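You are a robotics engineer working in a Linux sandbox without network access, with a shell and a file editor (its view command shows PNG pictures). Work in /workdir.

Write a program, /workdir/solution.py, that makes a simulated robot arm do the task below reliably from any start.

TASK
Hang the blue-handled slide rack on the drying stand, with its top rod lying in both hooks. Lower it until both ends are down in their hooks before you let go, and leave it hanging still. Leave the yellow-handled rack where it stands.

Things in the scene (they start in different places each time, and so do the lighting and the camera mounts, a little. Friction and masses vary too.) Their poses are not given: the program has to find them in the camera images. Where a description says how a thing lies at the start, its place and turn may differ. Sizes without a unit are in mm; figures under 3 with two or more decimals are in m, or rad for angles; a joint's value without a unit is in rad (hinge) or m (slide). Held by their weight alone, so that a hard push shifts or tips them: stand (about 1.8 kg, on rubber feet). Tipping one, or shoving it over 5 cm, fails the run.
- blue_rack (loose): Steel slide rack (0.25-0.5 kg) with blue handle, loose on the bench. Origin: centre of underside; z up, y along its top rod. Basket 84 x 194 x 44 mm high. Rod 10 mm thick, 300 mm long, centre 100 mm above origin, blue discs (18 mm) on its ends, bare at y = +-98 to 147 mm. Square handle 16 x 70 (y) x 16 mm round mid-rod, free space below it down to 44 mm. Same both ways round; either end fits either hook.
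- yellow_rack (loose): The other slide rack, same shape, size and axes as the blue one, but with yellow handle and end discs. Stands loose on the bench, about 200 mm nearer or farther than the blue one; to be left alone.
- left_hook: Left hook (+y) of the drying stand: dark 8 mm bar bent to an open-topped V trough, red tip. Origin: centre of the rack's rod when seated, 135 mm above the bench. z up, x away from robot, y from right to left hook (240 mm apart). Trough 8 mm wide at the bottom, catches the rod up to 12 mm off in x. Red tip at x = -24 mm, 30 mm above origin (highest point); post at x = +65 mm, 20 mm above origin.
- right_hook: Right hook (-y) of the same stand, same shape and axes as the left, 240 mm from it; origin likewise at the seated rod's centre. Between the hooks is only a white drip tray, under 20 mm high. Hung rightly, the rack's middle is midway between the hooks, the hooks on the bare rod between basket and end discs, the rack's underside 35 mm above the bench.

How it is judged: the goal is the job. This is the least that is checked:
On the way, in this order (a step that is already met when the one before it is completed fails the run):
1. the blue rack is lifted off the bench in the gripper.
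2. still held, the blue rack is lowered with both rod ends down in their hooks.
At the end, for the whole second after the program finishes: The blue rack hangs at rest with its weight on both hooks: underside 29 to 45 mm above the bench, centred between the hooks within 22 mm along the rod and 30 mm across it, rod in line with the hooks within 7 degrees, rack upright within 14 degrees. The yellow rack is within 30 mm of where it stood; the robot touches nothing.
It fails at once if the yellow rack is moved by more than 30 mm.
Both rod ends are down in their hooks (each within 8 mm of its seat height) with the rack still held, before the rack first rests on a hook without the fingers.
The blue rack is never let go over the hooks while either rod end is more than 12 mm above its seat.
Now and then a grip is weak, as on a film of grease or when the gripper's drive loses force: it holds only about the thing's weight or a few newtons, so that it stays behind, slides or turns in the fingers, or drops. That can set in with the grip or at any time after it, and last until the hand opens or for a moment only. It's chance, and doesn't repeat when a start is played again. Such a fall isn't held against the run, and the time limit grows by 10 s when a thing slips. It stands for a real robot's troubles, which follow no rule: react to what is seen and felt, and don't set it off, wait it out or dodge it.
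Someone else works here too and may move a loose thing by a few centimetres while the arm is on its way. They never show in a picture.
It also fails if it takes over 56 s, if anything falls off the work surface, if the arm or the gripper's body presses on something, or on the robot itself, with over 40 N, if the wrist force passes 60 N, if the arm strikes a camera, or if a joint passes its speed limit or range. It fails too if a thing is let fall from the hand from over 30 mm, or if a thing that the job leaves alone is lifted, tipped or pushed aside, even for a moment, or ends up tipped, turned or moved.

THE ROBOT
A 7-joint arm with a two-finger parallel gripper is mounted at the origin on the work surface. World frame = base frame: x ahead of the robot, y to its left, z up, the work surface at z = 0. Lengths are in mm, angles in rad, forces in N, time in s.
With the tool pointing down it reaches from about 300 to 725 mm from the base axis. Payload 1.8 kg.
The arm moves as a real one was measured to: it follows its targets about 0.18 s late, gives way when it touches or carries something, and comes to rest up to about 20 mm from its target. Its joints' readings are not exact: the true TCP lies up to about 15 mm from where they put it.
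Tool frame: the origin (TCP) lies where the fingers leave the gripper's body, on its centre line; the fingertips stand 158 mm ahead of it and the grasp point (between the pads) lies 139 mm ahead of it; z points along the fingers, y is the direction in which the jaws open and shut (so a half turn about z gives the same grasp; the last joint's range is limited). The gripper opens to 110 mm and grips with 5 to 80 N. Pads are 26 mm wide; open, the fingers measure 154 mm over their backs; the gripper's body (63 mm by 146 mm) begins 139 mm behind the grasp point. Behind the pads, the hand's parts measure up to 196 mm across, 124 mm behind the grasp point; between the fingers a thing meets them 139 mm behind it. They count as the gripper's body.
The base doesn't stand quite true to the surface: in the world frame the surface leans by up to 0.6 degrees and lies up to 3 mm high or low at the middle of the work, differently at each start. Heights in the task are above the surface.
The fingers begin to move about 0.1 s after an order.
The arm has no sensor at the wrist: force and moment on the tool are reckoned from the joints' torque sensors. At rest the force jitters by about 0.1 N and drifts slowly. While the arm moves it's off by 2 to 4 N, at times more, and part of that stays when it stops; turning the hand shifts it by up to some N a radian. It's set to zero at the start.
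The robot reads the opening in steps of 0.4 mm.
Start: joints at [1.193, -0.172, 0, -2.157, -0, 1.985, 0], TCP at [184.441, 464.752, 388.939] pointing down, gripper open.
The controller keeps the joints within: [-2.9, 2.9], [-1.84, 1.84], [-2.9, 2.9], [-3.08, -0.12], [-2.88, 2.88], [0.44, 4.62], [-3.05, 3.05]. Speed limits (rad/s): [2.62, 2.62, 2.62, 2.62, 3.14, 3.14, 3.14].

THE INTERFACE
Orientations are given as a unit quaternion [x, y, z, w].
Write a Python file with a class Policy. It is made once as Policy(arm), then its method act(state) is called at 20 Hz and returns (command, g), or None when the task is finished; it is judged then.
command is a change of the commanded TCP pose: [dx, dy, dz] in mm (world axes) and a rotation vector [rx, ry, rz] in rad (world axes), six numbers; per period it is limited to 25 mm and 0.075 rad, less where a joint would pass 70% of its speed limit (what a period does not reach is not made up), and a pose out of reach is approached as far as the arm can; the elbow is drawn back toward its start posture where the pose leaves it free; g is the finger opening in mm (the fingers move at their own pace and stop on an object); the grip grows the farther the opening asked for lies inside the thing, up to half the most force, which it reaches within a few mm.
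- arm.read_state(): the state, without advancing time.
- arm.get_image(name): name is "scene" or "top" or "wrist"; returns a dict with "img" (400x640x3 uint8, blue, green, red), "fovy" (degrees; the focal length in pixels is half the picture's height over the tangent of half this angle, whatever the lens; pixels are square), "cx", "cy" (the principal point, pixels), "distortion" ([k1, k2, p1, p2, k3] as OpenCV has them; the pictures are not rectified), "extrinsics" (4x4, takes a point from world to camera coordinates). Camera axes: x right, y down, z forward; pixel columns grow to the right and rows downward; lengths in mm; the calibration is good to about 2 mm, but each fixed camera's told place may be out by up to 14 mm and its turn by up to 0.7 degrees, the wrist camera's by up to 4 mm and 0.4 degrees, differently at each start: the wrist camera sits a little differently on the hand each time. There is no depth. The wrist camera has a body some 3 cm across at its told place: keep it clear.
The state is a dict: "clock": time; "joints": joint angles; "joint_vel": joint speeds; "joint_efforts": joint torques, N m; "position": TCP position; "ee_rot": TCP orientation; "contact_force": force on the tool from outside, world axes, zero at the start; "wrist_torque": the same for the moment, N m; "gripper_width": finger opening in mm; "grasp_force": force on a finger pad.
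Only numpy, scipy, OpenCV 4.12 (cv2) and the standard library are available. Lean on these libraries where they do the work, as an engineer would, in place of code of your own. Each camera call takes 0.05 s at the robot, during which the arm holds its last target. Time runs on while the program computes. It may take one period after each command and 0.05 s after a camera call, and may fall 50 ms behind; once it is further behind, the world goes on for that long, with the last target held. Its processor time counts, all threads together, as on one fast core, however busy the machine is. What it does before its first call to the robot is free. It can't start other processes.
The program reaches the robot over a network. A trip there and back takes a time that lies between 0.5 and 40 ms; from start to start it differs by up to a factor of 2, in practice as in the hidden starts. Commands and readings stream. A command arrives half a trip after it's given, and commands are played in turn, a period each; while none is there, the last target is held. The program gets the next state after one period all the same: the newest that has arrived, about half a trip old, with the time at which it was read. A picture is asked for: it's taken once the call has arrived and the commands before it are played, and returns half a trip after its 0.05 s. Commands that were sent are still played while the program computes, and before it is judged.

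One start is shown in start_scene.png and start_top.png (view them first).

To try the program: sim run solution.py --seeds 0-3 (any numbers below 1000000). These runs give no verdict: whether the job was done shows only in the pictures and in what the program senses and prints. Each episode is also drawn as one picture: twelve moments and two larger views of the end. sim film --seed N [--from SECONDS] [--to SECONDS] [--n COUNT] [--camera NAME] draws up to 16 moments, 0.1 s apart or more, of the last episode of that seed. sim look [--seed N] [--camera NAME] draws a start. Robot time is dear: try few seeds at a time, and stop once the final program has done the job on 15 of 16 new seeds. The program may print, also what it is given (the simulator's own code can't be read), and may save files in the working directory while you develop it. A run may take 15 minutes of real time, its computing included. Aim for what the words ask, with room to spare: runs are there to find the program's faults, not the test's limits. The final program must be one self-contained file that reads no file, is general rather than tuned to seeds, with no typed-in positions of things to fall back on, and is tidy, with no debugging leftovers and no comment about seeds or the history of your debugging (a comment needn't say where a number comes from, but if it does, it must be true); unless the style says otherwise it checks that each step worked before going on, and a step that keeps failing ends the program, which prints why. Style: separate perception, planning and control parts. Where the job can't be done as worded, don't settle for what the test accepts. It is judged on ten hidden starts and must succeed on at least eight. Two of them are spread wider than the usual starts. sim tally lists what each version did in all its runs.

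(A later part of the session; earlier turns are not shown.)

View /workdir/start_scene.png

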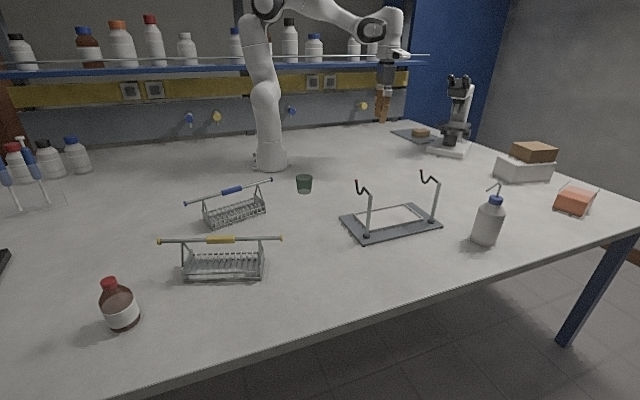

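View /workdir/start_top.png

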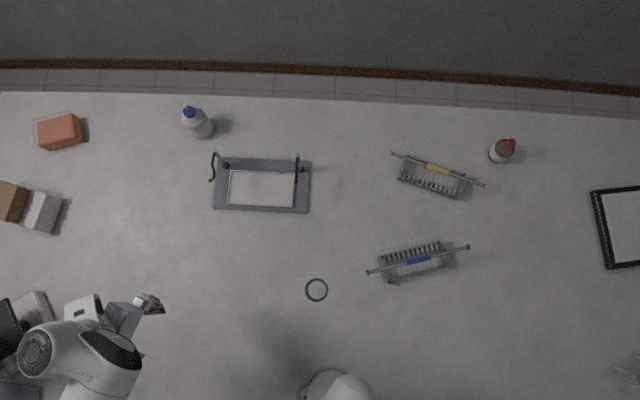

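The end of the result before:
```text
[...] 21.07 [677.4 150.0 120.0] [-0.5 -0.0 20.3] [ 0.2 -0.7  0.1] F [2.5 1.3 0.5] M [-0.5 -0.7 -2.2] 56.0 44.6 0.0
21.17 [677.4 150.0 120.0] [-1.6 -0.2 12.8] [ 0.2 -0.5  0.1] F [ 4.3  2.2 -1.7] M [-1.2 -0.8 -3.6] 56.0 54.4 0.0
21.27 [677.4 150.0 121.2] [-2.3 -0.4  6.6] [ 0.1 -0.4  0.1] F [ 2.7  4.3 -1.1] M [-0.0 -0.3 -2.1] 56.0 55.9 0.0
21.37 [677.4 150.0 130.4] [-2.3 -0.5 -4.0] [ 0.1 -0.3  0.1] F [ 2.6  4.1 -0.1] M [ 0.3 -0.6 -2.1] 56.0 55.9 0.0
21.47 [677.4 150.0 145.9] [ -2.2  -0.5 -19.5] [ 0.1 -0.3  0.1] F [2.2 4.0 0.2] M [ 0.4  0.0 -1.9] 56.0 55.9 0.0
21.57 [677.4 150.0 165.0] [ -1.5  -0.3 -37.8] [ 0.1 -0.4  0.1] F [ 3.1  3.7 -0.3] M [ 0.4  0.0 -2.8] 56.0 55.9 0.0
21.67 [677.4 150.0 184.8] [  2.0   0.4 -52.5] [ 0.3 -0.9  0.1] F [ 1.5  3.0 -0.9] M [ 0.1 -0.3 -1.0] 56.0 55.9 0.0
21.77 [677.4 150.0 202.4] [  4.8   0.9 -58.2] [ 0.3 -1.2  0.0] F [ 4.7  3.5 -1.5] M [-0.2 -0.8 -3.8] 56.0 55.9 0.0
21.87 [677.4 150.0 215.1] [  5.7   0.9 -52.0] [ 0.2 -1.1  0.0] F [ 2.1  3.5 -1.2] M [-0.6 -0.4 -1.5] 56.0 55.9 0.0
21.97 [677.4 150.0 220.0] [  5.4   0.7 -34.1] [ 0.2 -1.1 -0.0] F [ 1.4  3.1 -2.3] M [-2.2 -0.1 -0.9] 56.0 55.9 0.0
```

```bash
cd /workdir; cat > fit.py <<'E'
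import pickle,glob,numpy as np
from scipy.spatial.transform import Rotation as R
from scipy.optimize import least_squares
np.set_printoptions(precision=3,suppress=True,linewidth=200)
A=[0,0,0,82.5,-82.5,0,88];D=[333,0,316,0,384,0,190.5];AL=np.array([0,-1,1,1,-1,1,1])*np.pi/2
def fk(q):
    T=np.eye(4);Z=[];O=[]
    for i in range(7):
        ca,sa,c,s=np.cos(AL[i]),np.sin(AL[i]),np.cos(q[i]),np.sin(q[i])
        T=T@np.array([[c,-s,0,A[i]],[s*ca,c*ca,-sa,-sa*D[i]],[s*sa,c*sa,ca,ca*D[i]],[0,0,0,1]]);Z.append(T[:3,2]);O.append(T[:3,3])
    return T,np.array([np.r_[np.cross(z,T[:3,3]-o),z] for z,o in zip(Z,O)]).T
q0=np.array([1.193,-.172,0,-2.157,0,1.985,0]);T0=fk(q0)[0]
def ik(q,p,r):
    for _ in range(3):
        T,J=fk(q);e=np.r_[p-T[:3,3],R.from_matrix(r@T[:3,:3].T).as_rotvec()];q=q+np.linalg.pinv(J)@e
    return q
if __name__=='__main__':
  data=[]
  for f in sorted(glob.glob('data/r_*'))[:2]:
    log,_=pickle.load(open(f,'rb'));p=T0[:3,3].copy();r=T0[:3,:3];t=[];U=[];Q=[];G=[]
    for st,ref,g,c in log[:-1]:
        if g==0:break
        p=p+c[0][:3];r=R.from_rotvec(c[0][3:]).as_matrix()@r
        t.append(st['clock']);Q.append(st['joints']);U.append(ik(st['joints'],p,r))
    data.append((np.array(t),np.array(U),np.array(Q)))
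  def sim(x,t,u,q):
    w,z,tau,d,b=x;dt=.005;T=np.arange(0,t[-1],dt);uu=np.interp(T-tau,t,u);y=q[0];v=0;o=[]
    for a in uu:
        v+=dt*(w*w*(a-y-b)-2*z*w*v);f=dt*w*w*abs(d);v=0 if abs(v)<f else v-np.sign(v)*f;y+=dt*v;o.append(y)
    return np.interp(t,T,o)
  for j in range(7):
    r=least_squares(lambda x:np.concatenate([sim(x,t,U[:,j],Q[:,j])-Q[:,j] for t,U,Q in data]),[10,.8,.08,.005,0.001],x_scale=[1,.1,.01,.001,.001],diff_step=.02)
    print(j+1,r.x[:3],r.x[3:]*1000,r.fun.std()*1000)
E
python3 fit.py
```

```text
1 [ 5.706  0.691 -0.027] [ 5.598 13.17 ] 9.339612504304291
2 [24.142  1.935  0.204] [ 16.696 -20.052] 8.053181933727702
3 [11.343  1.314 -0.042] [ 13.193 -25.852] 7.579298667818669
4 [24.689  1.985  0.186] [27.745 -5.363] 9.80948162746444
5 [ 5.647  0.945 -0.032] [11.06  10.868] 5.766325424768071
6 [15.677  1.032  0.156] [ 27.593 -12.742] 8.224876242975386
7 [25.229  1.171  0.164] [19.783 -1.089] 4.486097683677027
```

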